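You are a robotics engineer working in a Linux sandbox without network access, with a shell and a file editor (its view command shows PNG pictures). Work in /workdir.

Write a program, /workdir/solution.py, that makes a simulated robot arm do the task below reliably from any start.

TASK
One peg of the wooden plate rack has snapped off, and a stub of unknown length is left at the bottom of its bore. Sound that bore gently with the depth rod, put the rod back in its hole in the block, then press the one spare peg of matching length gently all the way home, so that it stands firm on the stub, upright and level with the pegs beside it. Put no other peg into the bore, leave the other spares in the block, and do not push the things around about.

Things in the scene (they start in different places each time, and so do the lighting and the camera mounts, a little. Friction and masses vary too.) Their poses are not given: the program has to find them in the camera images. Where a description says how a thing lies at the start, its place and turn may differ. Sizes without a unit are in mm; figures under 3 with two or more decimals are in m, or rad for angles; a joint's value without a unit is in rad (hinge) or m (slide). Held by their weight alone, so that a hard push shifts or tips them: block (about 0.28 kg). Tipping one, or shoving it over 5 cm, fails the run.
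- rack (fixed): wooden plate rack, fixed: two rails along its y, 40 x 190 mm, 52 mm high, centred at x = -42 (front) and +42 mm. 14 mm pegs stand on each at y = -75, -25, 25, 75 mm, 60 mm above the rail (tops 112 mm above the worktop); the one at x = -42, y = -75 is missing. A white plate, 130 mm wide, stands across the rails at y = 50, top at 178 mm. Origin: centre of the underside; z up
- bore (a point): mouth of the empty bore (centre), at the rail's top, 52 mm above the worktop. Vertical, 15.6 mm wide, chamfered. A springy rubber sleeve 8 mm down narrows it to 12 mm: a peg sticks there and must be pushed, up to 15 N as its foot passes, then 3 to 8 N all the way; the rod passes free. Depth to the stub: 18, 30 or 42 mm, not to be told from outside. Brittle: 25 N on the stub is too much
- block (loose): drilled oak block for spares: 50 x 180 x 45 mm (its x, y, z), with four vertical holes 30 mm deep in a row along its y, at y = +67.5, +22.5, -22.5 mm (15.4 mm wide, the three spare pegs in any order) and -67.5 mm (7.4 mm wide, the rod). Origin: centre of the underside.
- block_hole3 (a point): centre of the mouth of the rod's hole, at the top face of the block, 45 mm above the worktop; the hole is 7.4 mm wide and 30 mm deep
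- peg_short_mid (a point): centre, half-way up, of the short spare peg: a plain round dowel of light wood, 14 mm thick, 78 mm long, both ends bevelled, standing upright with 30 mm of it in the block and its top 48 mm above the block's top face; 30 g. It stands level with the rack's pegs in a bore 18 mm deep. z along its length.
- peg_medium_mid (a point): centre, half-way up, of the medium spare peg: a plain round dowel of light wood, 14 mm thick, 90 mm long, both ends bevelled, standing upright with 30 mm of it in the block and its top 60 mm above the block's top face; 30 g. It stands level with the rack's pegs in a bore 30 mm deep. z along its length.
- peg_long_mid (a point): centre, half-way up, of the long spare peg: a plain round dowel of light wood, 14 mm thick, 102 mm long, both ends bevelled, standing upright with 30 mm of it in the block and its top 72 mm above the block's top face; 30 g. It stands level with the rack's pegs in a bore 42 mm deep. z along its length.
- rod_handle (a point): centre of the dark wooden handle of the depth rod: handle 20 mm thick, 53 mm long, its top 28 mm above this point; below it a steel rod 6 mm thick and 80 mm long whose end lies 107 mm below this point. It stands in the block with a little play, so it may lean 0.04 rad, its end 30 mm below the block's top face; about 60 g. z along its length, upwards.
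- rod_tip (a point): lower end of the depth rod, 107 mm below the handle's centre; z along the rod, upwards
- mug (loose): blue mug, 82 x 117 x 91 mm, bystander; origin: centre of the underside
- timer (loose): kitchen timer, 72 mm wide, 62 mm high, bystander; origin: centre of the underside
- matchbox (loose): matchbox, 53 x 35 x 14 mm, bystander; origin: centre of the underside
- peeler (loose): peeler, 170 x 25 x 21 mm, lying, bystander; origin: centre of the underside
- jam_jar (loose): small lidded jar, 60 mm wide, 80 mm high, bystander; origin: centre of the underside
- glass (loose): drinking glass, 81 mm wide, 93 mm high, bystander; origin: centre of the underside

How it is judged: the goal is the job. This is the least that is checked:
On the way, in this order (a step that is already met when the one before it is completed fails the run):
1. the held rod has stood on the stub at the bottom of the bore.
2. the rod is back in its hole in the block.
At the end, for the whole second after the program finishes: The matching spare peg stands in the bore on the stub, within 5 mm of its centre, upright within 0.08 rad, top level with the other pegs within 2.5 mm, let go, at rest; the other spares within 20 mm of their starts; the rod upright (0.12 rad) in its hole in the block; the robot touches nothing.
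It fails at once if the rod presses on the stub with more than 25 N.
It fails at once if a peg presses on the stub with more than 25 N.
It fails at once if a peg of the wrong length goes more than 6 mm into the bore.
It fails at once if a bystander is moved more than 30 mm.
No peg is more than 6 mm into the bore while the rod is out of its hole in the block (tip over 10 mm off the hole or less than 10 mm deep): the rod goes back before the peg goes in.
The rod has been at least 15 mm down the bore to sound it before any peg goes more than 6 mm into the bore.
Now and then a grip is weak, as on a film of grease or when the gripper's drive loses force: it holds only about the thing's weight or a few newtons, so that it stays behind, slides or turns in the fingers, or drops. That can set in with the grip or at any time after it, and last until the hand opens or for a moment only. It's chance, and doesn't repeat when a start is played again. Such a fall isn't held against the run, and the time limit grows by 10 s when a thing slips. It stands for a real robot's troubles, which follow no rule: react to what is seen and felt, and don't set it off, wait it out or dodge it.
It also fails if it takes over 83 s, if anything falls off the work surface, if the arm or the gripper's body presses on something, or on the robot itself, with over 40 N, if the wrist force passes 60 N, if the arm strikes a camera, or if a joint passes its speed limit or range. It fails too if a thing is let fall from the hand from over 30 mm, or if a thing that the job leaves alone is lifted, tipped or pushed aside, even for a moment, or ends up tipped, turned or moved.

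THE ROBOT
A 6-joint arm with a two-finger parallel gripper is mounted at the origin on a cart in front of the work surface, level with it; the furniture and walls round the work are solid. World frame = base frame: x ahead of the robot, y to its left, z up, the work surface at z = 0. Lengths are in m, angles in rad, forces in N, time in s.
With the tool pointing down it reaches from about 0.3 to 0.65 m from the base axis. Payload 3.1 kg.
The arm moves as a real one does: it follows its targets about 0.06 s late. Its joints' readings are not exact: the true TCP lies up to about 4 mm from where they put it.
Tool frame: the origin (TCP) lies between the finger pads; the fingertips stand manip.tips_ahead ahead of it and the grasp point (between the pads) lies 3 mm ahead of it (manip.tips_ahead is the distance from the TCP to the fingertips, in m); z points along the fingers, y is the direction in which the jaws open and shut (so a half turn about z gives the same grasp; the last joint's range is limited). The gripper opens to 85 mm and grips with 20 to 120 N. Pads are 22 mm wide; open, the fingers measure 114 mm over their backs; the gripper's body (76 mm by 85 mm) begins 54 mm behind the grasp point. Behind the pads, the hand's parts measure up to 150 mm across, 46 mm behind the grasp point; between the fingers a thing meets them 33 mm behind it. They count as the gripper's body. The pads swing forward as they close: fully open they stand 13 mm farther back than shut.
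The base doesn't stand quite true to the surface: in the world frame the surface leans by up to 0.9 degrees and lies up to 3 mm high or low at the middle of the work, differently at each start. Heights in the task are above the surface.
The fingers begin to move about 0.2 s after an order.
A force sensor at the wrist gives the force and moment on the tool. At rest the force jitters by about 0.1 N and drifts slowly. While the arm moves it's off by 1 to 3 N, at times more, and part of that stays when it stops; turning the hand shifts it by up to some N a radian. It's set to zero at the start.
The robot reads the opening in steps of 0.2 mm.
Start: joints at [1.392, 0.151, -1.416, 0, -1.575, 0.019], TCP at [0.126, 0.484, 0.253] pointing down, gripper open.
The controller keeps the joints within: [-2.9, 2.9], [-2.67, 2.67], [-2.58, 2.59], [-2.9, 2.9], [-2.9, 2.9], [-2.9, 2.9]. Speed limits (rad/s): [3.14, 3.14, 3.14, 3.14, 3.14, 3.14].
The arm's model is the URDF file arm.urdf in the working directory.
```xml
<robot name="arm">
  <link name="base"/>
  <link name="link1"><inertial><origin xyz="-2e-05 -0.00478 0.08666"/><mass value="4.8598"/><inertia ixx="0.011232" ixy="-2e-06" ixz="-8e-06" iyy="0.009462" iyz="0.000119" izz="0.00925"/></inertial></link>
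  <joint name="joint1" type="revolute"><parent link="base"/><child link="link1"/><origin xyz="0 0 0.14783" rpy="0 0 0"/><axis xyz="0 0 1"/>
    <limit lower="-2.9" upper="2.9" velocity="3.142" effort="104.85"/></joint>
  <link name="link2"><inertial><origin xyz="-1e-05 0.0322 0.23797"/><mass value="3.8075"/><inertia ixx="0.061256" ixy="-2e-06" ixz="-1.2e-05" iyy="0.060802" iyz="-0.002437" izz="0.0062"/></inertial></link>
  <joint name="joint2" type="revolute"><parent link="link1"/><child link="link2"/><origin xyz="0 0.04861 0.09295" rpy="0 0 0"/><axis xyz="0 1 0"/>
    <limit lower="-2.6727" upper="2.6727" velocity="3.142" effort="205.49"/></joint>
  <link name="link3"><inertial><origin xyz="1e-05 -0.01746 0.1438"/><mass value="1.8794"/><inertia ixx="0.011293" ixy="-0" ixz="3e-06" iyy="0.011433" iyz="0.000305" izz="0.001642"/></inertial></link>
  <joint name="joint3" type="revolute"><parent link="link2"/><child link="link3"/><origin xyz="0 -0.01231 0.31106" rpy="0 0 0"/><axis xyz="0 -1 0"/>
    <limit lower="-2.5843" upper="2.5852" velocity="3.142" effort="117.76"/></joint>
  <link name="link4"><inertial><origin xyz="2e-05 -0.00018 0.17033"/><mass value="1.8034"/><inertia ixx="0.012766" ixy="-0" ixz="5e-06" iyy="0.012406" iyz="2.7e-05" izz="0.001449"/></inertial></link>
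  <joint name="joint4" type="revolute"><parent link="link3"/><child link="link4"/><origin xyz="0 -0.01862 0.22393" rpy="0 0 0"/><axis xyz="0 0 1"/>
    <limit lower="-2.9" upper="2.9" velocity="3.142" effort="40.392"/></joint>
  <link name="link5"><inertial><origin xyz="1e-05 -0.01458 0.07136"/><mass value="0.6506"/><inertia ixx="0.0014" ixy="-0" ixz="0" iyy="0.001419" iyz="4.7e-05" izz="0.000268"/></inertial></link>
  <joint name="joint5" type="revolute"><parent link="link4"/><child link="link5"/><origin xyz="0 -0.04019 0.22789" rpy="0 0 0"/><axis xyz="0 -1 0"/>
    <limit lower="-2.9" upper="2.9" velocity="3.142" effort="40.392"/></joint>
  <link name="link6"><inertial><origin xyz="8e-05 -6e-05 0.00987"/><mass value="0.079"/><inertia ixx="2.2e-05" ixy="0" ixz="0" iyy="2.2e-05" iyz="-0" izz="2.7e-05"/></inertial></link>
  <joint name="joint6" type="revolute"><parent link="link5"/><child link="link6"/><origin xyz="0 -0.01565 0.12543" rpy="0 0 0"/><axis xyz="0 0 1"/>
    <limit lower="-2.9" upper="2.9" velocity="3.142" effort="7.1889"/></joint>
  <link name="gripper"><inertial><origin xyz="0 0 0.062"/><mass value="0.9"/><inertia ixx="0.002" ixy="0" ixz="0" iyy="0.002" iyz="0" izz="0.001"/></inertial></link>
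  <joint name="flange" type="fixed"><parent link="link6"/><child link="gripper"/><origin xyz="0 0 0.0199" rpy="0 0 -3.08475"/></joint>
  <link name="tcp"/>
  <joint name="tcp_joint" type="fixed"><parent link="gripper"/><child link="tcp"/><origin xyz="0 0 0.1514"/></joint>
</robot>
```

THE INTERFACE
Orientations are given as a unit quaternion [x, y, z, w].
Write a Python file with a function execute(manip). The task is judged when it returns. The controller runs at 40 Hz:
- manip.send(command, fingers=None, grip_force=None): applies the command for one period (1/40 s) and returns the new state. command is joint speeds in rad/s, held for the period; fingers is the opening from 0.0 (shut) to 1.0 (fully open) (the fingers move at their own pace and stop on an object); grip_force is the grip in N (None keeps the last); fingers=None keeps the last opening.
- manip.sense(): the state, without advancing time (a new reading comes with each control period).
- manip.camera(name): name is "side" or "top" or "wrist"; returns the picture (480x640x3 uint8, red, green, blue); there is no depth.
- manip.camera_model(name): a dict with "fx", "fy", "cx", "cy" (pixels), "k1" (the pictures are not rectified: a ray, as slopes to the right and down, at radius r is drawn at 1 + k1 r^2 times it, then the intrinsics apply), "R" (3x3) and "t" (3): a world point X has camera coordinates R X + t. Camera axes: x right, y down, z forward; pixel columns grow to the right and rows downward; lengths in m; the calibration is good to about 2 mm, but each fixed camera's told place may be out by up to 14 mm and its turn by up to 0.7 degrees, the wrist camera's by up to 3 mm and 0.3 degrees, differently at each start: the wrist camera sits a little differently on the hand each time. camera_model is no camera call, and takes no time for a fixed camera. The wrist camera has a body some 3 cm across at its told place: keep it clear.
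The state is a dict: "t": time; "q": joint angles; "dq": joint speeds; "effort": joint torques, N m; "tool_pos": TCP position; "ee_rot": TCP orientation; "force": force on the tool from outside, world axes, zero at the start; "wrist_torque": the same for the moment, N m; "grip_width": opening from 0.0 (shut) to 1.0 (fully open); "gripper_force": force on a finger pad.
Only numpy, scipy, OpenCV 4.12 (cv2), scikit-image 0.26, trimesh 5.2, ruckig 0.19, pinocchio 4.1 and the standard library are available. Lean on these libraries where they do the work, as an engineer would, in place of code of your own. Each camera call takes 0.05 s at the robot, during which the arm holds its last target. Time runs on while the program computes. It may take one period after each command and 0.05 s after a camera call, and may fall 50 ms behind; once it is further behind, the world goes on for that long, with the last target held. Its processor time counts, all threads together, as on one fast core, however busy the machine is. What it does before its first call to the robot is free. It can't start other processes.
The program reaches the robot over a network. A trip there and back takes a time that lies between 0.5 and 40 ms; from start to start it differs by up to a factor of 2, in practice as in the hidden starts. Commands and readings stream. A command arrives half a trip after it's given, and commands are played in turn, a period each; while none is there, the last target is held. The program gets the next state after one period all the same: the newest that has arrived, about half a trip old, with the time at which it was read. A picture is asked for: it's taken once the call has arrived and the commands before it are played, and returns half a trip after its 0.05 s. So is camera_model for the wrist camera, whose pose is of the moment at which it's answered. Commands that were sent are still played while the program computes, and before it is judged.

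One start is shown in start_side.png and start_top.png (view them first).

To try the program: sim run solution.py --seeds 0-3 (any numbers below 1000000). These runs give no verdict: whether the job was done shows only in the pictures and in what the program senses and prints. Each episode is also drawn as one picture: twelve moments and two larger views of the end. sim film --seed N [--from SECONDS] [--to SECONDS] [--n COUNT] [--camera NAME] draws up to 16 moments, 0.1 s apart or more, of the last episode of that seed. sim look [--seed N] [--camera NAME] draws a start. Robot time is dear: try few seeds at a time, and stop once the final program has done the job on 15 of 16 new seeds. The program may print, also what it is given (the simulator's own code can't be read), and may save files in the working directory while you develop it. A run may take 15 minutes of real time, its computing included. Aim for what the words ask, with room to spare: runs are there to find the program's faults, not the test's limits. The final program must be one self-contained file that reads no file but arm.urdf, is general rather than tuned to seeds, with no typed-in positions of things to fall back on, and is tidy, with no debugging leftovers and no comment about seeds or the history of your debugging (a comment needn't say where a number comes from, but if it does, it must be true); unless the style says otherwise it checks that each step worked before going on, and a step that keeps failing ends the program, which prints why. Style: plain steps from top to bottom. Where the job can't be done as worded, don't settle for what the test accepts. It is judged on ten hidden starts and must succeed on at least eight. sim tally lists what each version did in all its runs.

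View /workdir/start_side.png

View /workdir/start_top.png

```bash
cd /workdir; ls -la; cat arm.urdf | head -50; sim --help; nproc; python -V
```

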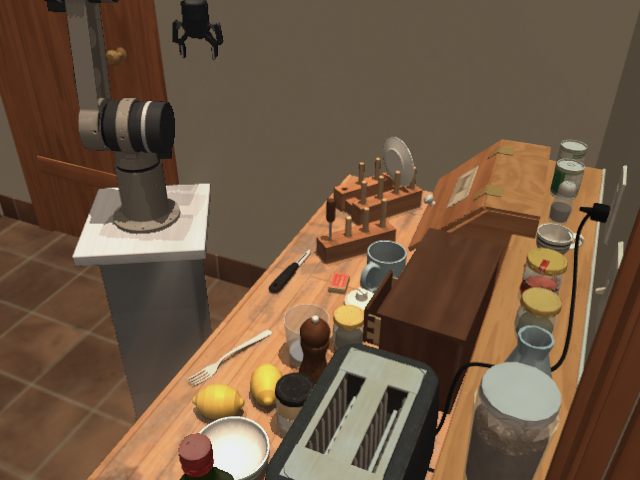

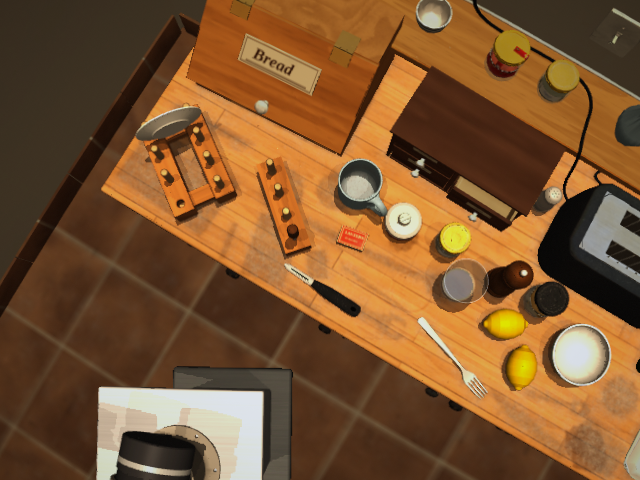

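```text
total 764
drwxr-xr-x  3 agent agent   4096 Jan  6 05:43 .
drwxr-xr-x 23 root  root    4096 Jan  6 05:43 ..
-rw-r--r--  1 agent agent   3045 Jan  1  1970 arm.urdf
drwxr-xr-x  2 agent agent   4096 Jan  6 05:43 pics
-rw-r--r--  1 agent agent 351772 Jan  1  1970 start_side.png
-rw-r--r--  1 agent agent 411139 Jan  1  1970 start_top.png
<robot name="arm">
  <link name="base"/>
  <link name="link1"><inertial><origin xyz="-2e-05 -0.00478 0.08666"/><mass value="4.8598"/><inertia ixx="0.011232" ixy="-2e-06" ixz="-8e-06" iyy="0.009462" iyz="0.000119" izz="0.00925"/></inertial></link>
  <joint name="joint1" type="revolute"><parent link="base"/><child link="link1"/><origin xyz="0 0 0.14783" rpy="0 0 0"/><axis xyz="0 0 1"/>
    <limit lower="-2.9" upper="2.9" velocity="3.142" effort="104.85"/></joint>
  <link name="link2"><inertial><origin xyz="-1e-05 0.0322 0.23797"/><mass value="3.8075"/><inertia ixx="0.061256" ixy="-2e-06" ixz="-1.2e-05" iyy="0.060802" iyz="-0.002437" izz="0.0062"/></inertial></link>
  <joint name="joint2" type="revolute"><parent link="link1"/><child link="link2"/><origin xyz="0 0.04861 0.09295" rpy="0 0 0"/><axis xyz="0 1 0"/>
    <limit lower="-2.6727" upper="2.6727" velocity="3.142" effort="205.49"/></joint>
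  <link name="link3"><inertial><origin xyz="1e-05 -0.01746 0.1438"/><mass value="1.8794"/><inertia ixx="0.011293" ixy="-0" ixz="3e-06" iyy="0.011433" iyz="0.000305" izz="0.001642"/></inertial></link>
  <joint name="joint3" type="revolute"><parent link="link2"/><child link="link3"/><origin xyz="0 -0.01231 0.31106" rpy="0 0 0"/><axis xyz="0 -1 0"/>
    <limit lower="-2.5843" upper="2.5852" velocity="3.142" effort="117.76"/></joint>
  <link name="link4"><inertial><origin xyz="2e-05 -0.00018 0.17033"/><mass value="1.8034"/><inertia ixx="0.012766" ixy="-0" ixz="5e-06" iyy="0.012406" iyz="2.7e-05" izz="0.001449"/></inertial></link>
  <joint name="joint4" type="revolute"><parent link="link3"/><child link="link4"/><origin xyz="0 -0.01862 0.22393" rpy="0 0 0"/><axis xyz="0 0 1"/>
    <limit lower="-2.9" upper="2.9" velocity="3.142" effort="40.392"/></joint>
  <link name="link5"><inertial><origin xyz="1e-05 -0.01458 0.07136"/><mass value="0.6506"/><inertia ixx="0.0014" ixy="-0" ixz="0" iyy="0.001419" iyz="4.7e-05" izz="0.000268"/></inertial></link>
  <joint name="joint5" type="revolute"><parent link="link4"/><child link="link5"/><origin xyz="0 -0.04019 0.22789" rpy="0 0 0"/><axis xyz="0 -1 0"/>
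    <limit lower="-2.9" upper="2.9" velocity="3.142" effort="40.392"/></joint>
  <link name="link6"><inertial><origin xyz="8e-05 -6e-05 0.00987"/><mass value="0.079"/><inertia ixx="2.2e-05" ixy="0" ixz="0" iyy="2.2e-05" iyz="-0" izz="2.7e-05"/></inertial></link>
  <joint name="joint6" type="revolute"><parent link="link5"/><child link="link6"/><origin xyz="0 -0.01565 0.12543" rpy="0 0 0"/><axis xyz="0 0 1"/>
    <limit lower="-2.9" upper="2.9" velocity="3.142" effort="7.1889"/></joint>
  <link name="gripper"><inertial><origin xyz="0 0 0.062"/><mass value="0.9"/><inertia ixx="0.002" ixy="0" ixz="0" iyy="0.002" iyz="0" izz="0.001"/></inertial></link>
  <joint name="flange" type="fixed"><parent link="link6"/><child link="gripper"/><origin xyz="0 0 0.0199" rpy="0 0 -3.08475"/></joint>
  <link name="tcp"/>
  <joint name="tcp_joint" type="fixed"><parent link="gripper"/><child link="tcp"/><origin xyz="0 0 0.1514"/></joint>
</robot>usage: sim [-h] {run,look,film,tally} ...

positional arguments:
  {run,look,film,tally}

options:
  -h, --help            show this help message and exit
4
Python 3.13.15
```

```bash
cd /workdir; sim run --help; sim look --help; sim film --help; for s in 0 1 2 3 4 5; do sim look --seed $s; done; ls pics
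```

```text
usage: sim run [-h] [--seeds SEEDS] [--film] program

positional arguments:
  program

options:
  -h, --help     show this help message and exit
  --seeds SEEDS
  --film
usage: sim look [-h] [--seed SEED] [--camera CAMERA]

options:
  -h, --help       show this help message and exit
  --seed SEED
  --camera CAMERA
usage: sim film [-h] [--seed SEED] [--from START] [--to STOP] [--n N]
                [--camera CAMERA]

options:
  -h, --help       show this help message and exit
  --seed SEED
  --from START
  --to STOP
  --n N
  --camera CAMERA
picture: /workdir/pics/look_1.png
picture: /workdir/pics/look_2.png
picture: /workdir/pics/look_3.png
picture: /workdir/pics/look_4.png
picture: /workdir/pics/look_5.png
picture: /workdir/pics/look_6.png
look_1.png
look_2.png
look_3.png
look_4.png
look_5.png
look_6.png
```

```bash
cd /workdir; python -c "
import cv2,numpy as np
ims=[cv2.imread(f'pics/look_{i}.png') for i in range(1,7)]
print([i.shape for i in ims])
"
```

View /workdir/pics/look_1.png

```text
[(480, 640, 3), (480, 640, 3), (480, 640, 3), (480, 640, 3), (480, 640, 3), (480, 640, 3)]
```

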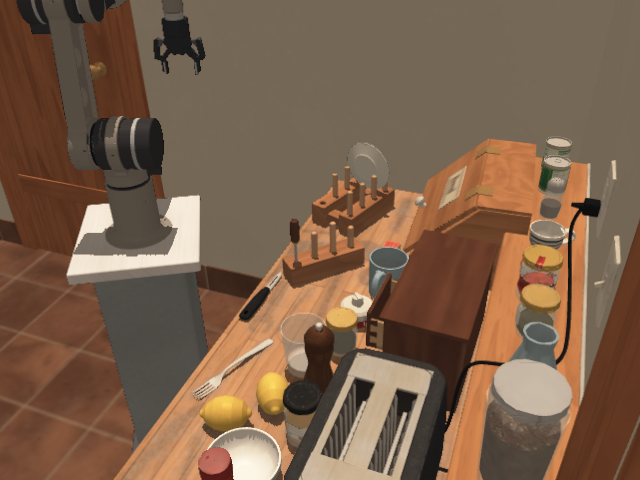

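```bash
cd /workdir; for s in 0 1 2 3 4 5 6 7 8 9 10 11; do sim look --seed $s --camera top; done; sim look --seed 0 --camera wrist; python -c "
import cv2,numpy as np
ims=[cv2.imread(f'pics/look_{i}.png')[40:340,60:460] for i in range(7,19)]
cv2.imwrite('m.png',np.vstack([np.hstack(ims[i*4:i*4+4]) for i in range(3)]))
"
```

View /workdir/m.png

View /workdir/pics/look_19.png

```text
picture: /workdir/pics/look_7.png
picture: /workdir/pics/look_8.png
picture: /workdir/pics/look_9.png
picture: /workdir/pics/look_10.png
picture: /workdir/pics/look_11.png
picture: /workdir/pics/look_12.png
picture: /workdir/pics/look_13.png
picture: /workdir/pics/look_14.png
picture: /workdir/pics/look_15.png
picture: /workdir/pics/look_16.png
picture: /workdir/pics/look_17.png
picture: /workdir/pics/look_18.png
picture: /workdir/pics/look_19.png
```

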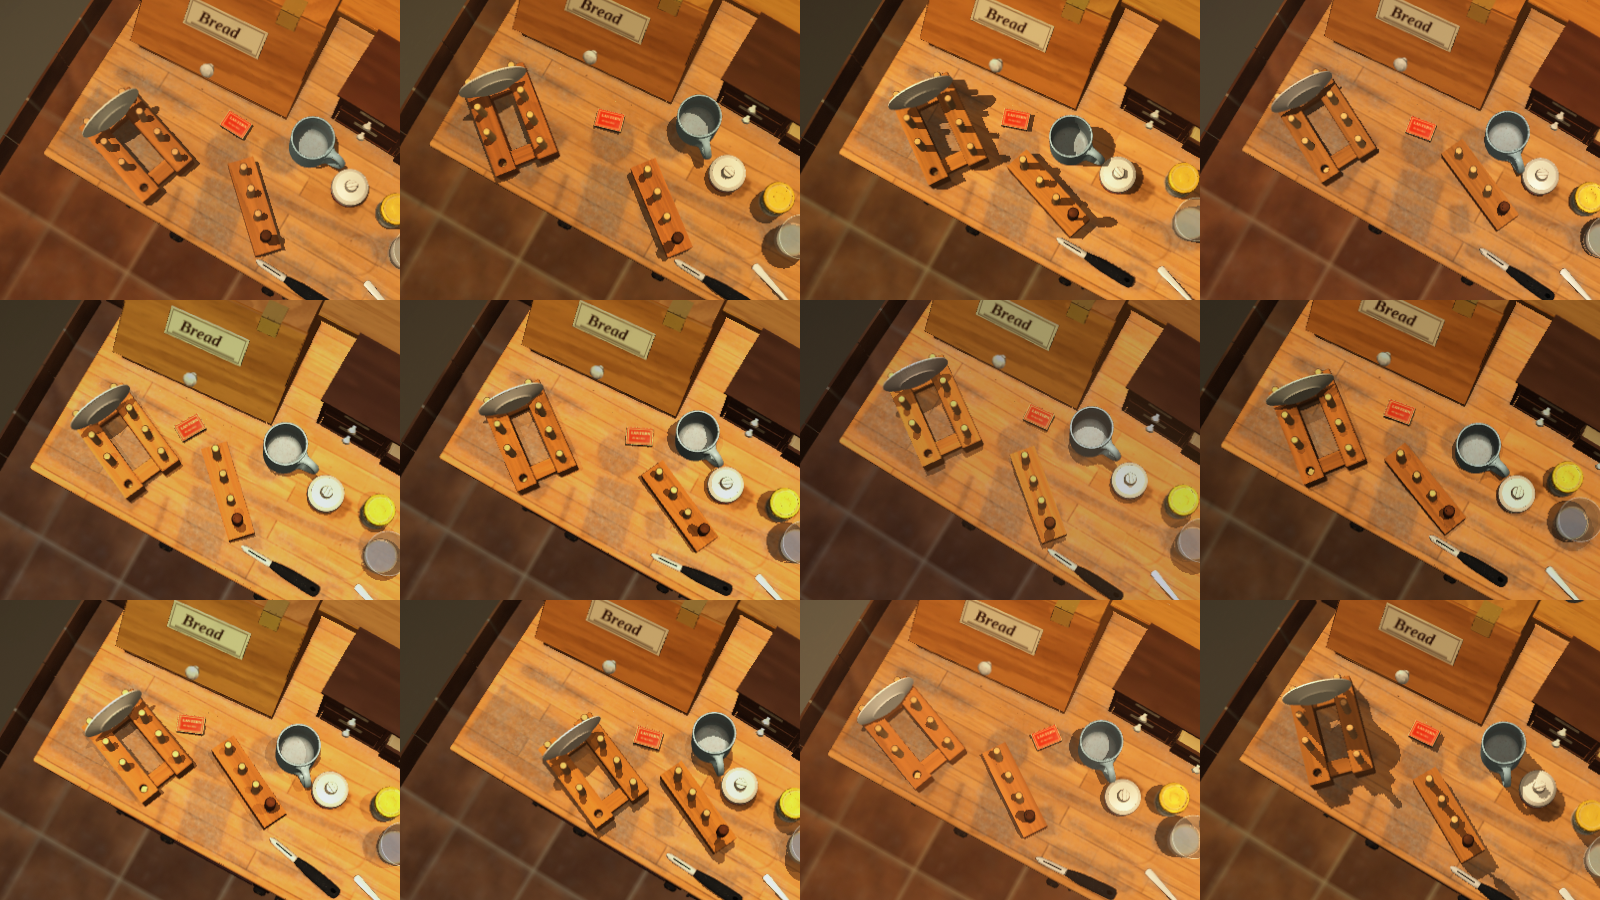

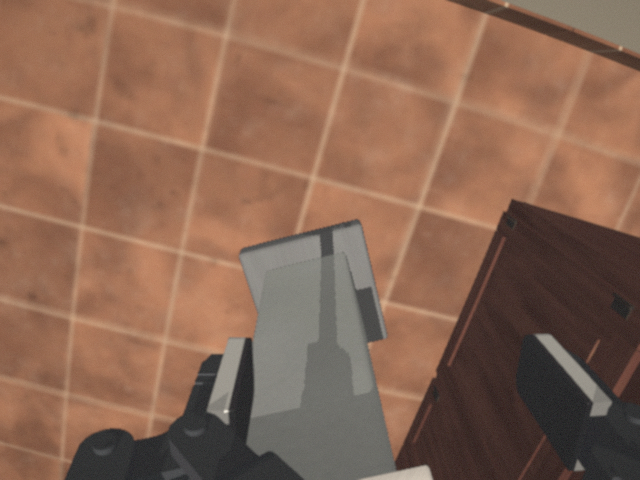

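```bash
cd /workdir; mkdir -p d; cat > p0.py <<'E'
import numpy as np, pickle, time
def execute(m):
    np.set_printoptions(precision=4,suppress=True)
    s=m.sense(); print(s, m.tips_ahead, [a for a in dir(m) if not a.startswith('_')])
    from scipy.spatial.transform import Rotation as Ro
    out={'s':s}
    for n in ['side','top','wrist']:
        c=m.camera_model(n); R=np.array(c['R']);t=np.array(c['t']); print(n,c,-R.T@t); out[n]=(c,m.camera(n)); print(m.sense()['t'])
    Rt=Ro.from_quat(s['ee_rot']).as_matrix()
    print(Rt); print(Rt.T@R.T, Rt.T@(-R.T@t-s['tool_pos']))
    pickle.dump(out,open('d/p0.pkl','wb'))
    for f in (0.0,1.0,0.4):
      for i in range(45):
        s=m.send(np.zeros(6),fingers=f,grip_force=40)
        if i%3==0: print(f,round(s['t'],3),s['grip_width'],s['gripper_force'],s['force'])
E
sim run p0.py --seeds 0
```

```text
seed 0: ran (4.87 s)
  peaks (forces smoothed over 0.04 s; joint_speed as a share of its limit): {'wrist_N': 0.08, 'joint_speed': 0.0}
  printed:
    {'t': 0.0, 'q': array([ 1.3925,  0.1533, -1.4162,  0.002 , -1.5729,  0.0195]), 'dq': array([ 0.0004, -0.0002, -0.0004, -0.0004,  0.0001, -0.    ]), 'effort': array([ -0.0021, -20.7599,  19.8457,  -1.2008,  -0.0535,   0.0082]), 'tool_pos': array([0.1255, 0.4845, 0.2519]), 'ee_rot': array([ 0.7912,  0.6116, -0.001 , -0.0005]), 'force': array([0., 0., 0.]), 'wrist_torque': array([-0.0001, -0.0008,  0.0005]), 'gripper_force': 0.0, 'grip_width': 1.0010538641686182} 0.022 ['PlanningError', 'camera', 'camera_model', 'send', 'sense', 'tips_ahead']
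    side {'fx': 612.2222146555525, 'fy': 612.2222146555525, 'cx': 321.25972236124045, 'cy': 237.20364040627564, 'k1': -0.02142623748865803, 'R': array([[ 0.9868, -0.1593, -0.0276],
           [-0.1094, -0.532 , -0.8397],
           [ 0.119 ,  0.8316, -0.5424]]), 't': array([-0.449 , -0.0101,  1.5293])} [ 0.2599 -1.3487  0.8086]
    0.0583
    top {'fx': 735.9395598226278, 'fy': 735.9395598226278, 'cx': 311.4743327765613, 'cy': 238.1038390969439, 'k1': -0.18154226215029404, 'R': array([[-0.0031, -1.    , -0.0069],
           [-0.9903,  0.004 , -0.1388],
           [ 0.1388,  0.0064, -0.9903]]), 't': array([-0.2353,  0.4526,  1.3568])} [ 0.2592 -0.2458  1.4049]
    0.1167
    wrist {'fx': 473.4718533079317, 'fy': 473.4718533079317, 'cx': 308.4893219623867, 'cy': 239.39530861407198, 'k1': -0.097936255021385, 'R': array([[ 0.9677, -0.2523, -0.0024],
           [-0.2381, -0.9164,  0.3216],
           [-0.0833, -0.3106, -0.9469]]), 't': array([0.0261, 0.4339, 0.5396])} [0.123  0.5718 0.3715]
    0.1833
    [[ 0.2519  0.9678 -0.0022]
     [ 0.9678 -0.2519 -0.0005]
     [-0.001  -0.002  -1.    ]]
    [[-0.0004 -0.9472 -0.3206]
     [ 1.     -0.0003 -0.0005]
     [ 0.0004 -0.3206  0.9472]] [ 0.0838 -0.0246 -0.1196]
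    0.0 0.208 1.0010538641686182 0.0 [-0.0153  0.011   0.0458]
    0.0 0.283 1.0010538641686182 0.0 [ 0.0386 -0.1497  0.0518]
    0.0 0.358 1.0010538641686182 0.0 [ 0.0046 -0.2812  0.011 ]
    0.0 0.433 0.9479859484777517 0.0 [-0.0524  0.0124 -0.0164]
    0.0 0.508 0.8297892271662762 0.0 [-0.0326 -0.0186 -0.1647]
    0.0 0.583 0.7067681498829039 0.0 [-0.0563  0.0298 -0.1784]
    0.0 0.658 0.5740983606557376 0.0 [-0.0903 -0.0448 -0.0393]
    0.0 0.733 0.4390163934426229 0.0 [-0.0543 -0.0035 -0.1017]
    0.0 0.808 0.2991100702576112 0.0 [ 0.0687 -0.1631  0.0098]
    0.0 0.883 0.15920374707259952 0.0 [-0.0306 -0.0127 -0.0367]
    0.0 0.958 0.024121779859484774 0.0 [-0.0795 -0.0015  0.1351]
    0.0 1.033 0.0 0.0 [ 0.054  -0.0084  0.0132]
    0.0 1.108 0.0 0.0 [ 0.0923 -0.0463 -0.0916]
    0.0 1.183 0.0 0.0 [ 0.0813 -0.137  -0.0909]
    0.0 1.258 0.0 0.0 [ 0.0806 -0.0421 -0.038 ]
    1.0 1.333 0.0 0.0 [-0.012   0.0129 -0.0434]
    1.0 1.408 0.0 0.0 [ 0.236   0.0172 -0.0289]
    1.0 1.483 0.0 0.0 [-0.0697 -0.0568 -0.0013]
    1.0 1.558 0.05548009367681499 0.0 [-0.0275 -0.1046 -0.162 ]
    1.0 1.633 0.1857377049180328 0.0 [-0.0302 -0.1173  0.0814]
    1.0 1.708 0.3159953161592506 0.0 [ 0.0915 -0.0093  0.072 ]
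    1.0 1.783 0.4486651053864168 0.0 [-0.2216 -0.0317 -0.0966]
    1.0 1.858 0.5789227166276346 0.0 [-0.0738 -0.1905 -0.0659]
    1.0 1.933 0.7091803278688524 0.0 [ 0.1222  0.0318 -0.0292]
    1.0 2.008 0.8322014051522247 0.0 [0.1219 0.0005 0.0048]
    1.0 2.083 0.9503981264637001 0.0 [ 0.0568 -0.163   0.0237]
    1.0 2.158 0.9986416861826697 0.0 [-0.014   0.0856 -0.1496]
    1.0 2.233 1.0010538641686182 0.0 [ 0.0239  0.1109 -0.1927]
    1.0 2.308 1.0010538641686182 0.0 [ 0.0353  0.0674 -0.1503]
    1.0 2.383 1.0010538641686182 0.0 [ 0.0763  0.0239 -0.1779]
    0.4 2.458 1.0010538641686182 0.0 [ 0.2144  0.0398 -0.138 ]
    0.4 2.533 1.0010538641686182 0.0 [-0.1218  0.0268 -0.0235]
    0.4 2.608 1.0010538641686182 0.0 [ 0.1871  0.0262 -0.1914]
    0.4 2.683 0.9479859484777517 0.0 [ 0.0284 -0.0225 -0.2054]
    0.4 2.758 0.8297892271662762 0.0 [ 0.0246  0.0809 -0.2581]
    0.4 2.833 0.7067681498829039 0.0 [ 0.1234  0.0273 -0.1513]
    0.4 2.908 0.5740983606557376 0.0 [ 0.0806 -0.126  -0.1157]
    0.4 2.983 0.4390163934426229 0.0 [ 0.1117  0.0823 -0.1089]
    0.4 3.058 0.40042154566744725 0.0 [ 0.0628 -0.0158 -0.2262]
    0.4 3.133 0.40042154566744725 0.0 [ 0.0343  0.1101 -0.3167]
    0.4 3.208 0.40042154566744725 0.0 [ 0.1003  0.0438 -0.3363]
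    0.4 3.283 0.40042154566744725 0.0 [-0.0181  0.0251 -0.1594]
    0.4 3.358 0.40042154566744725 0.0 [ 0.0728  0.028  -0.205 ]
    0.4 3.433 0.40042154566744725 0.0 [ 0.1346  0.04   -0.1919]
    0.4 3.508 0.40042154566744725 0.0 [ 0.1358  0.0526 -0.2351]
seed 0 drawn, picture: /workdir/pics/film_1_0.png
1 run
```

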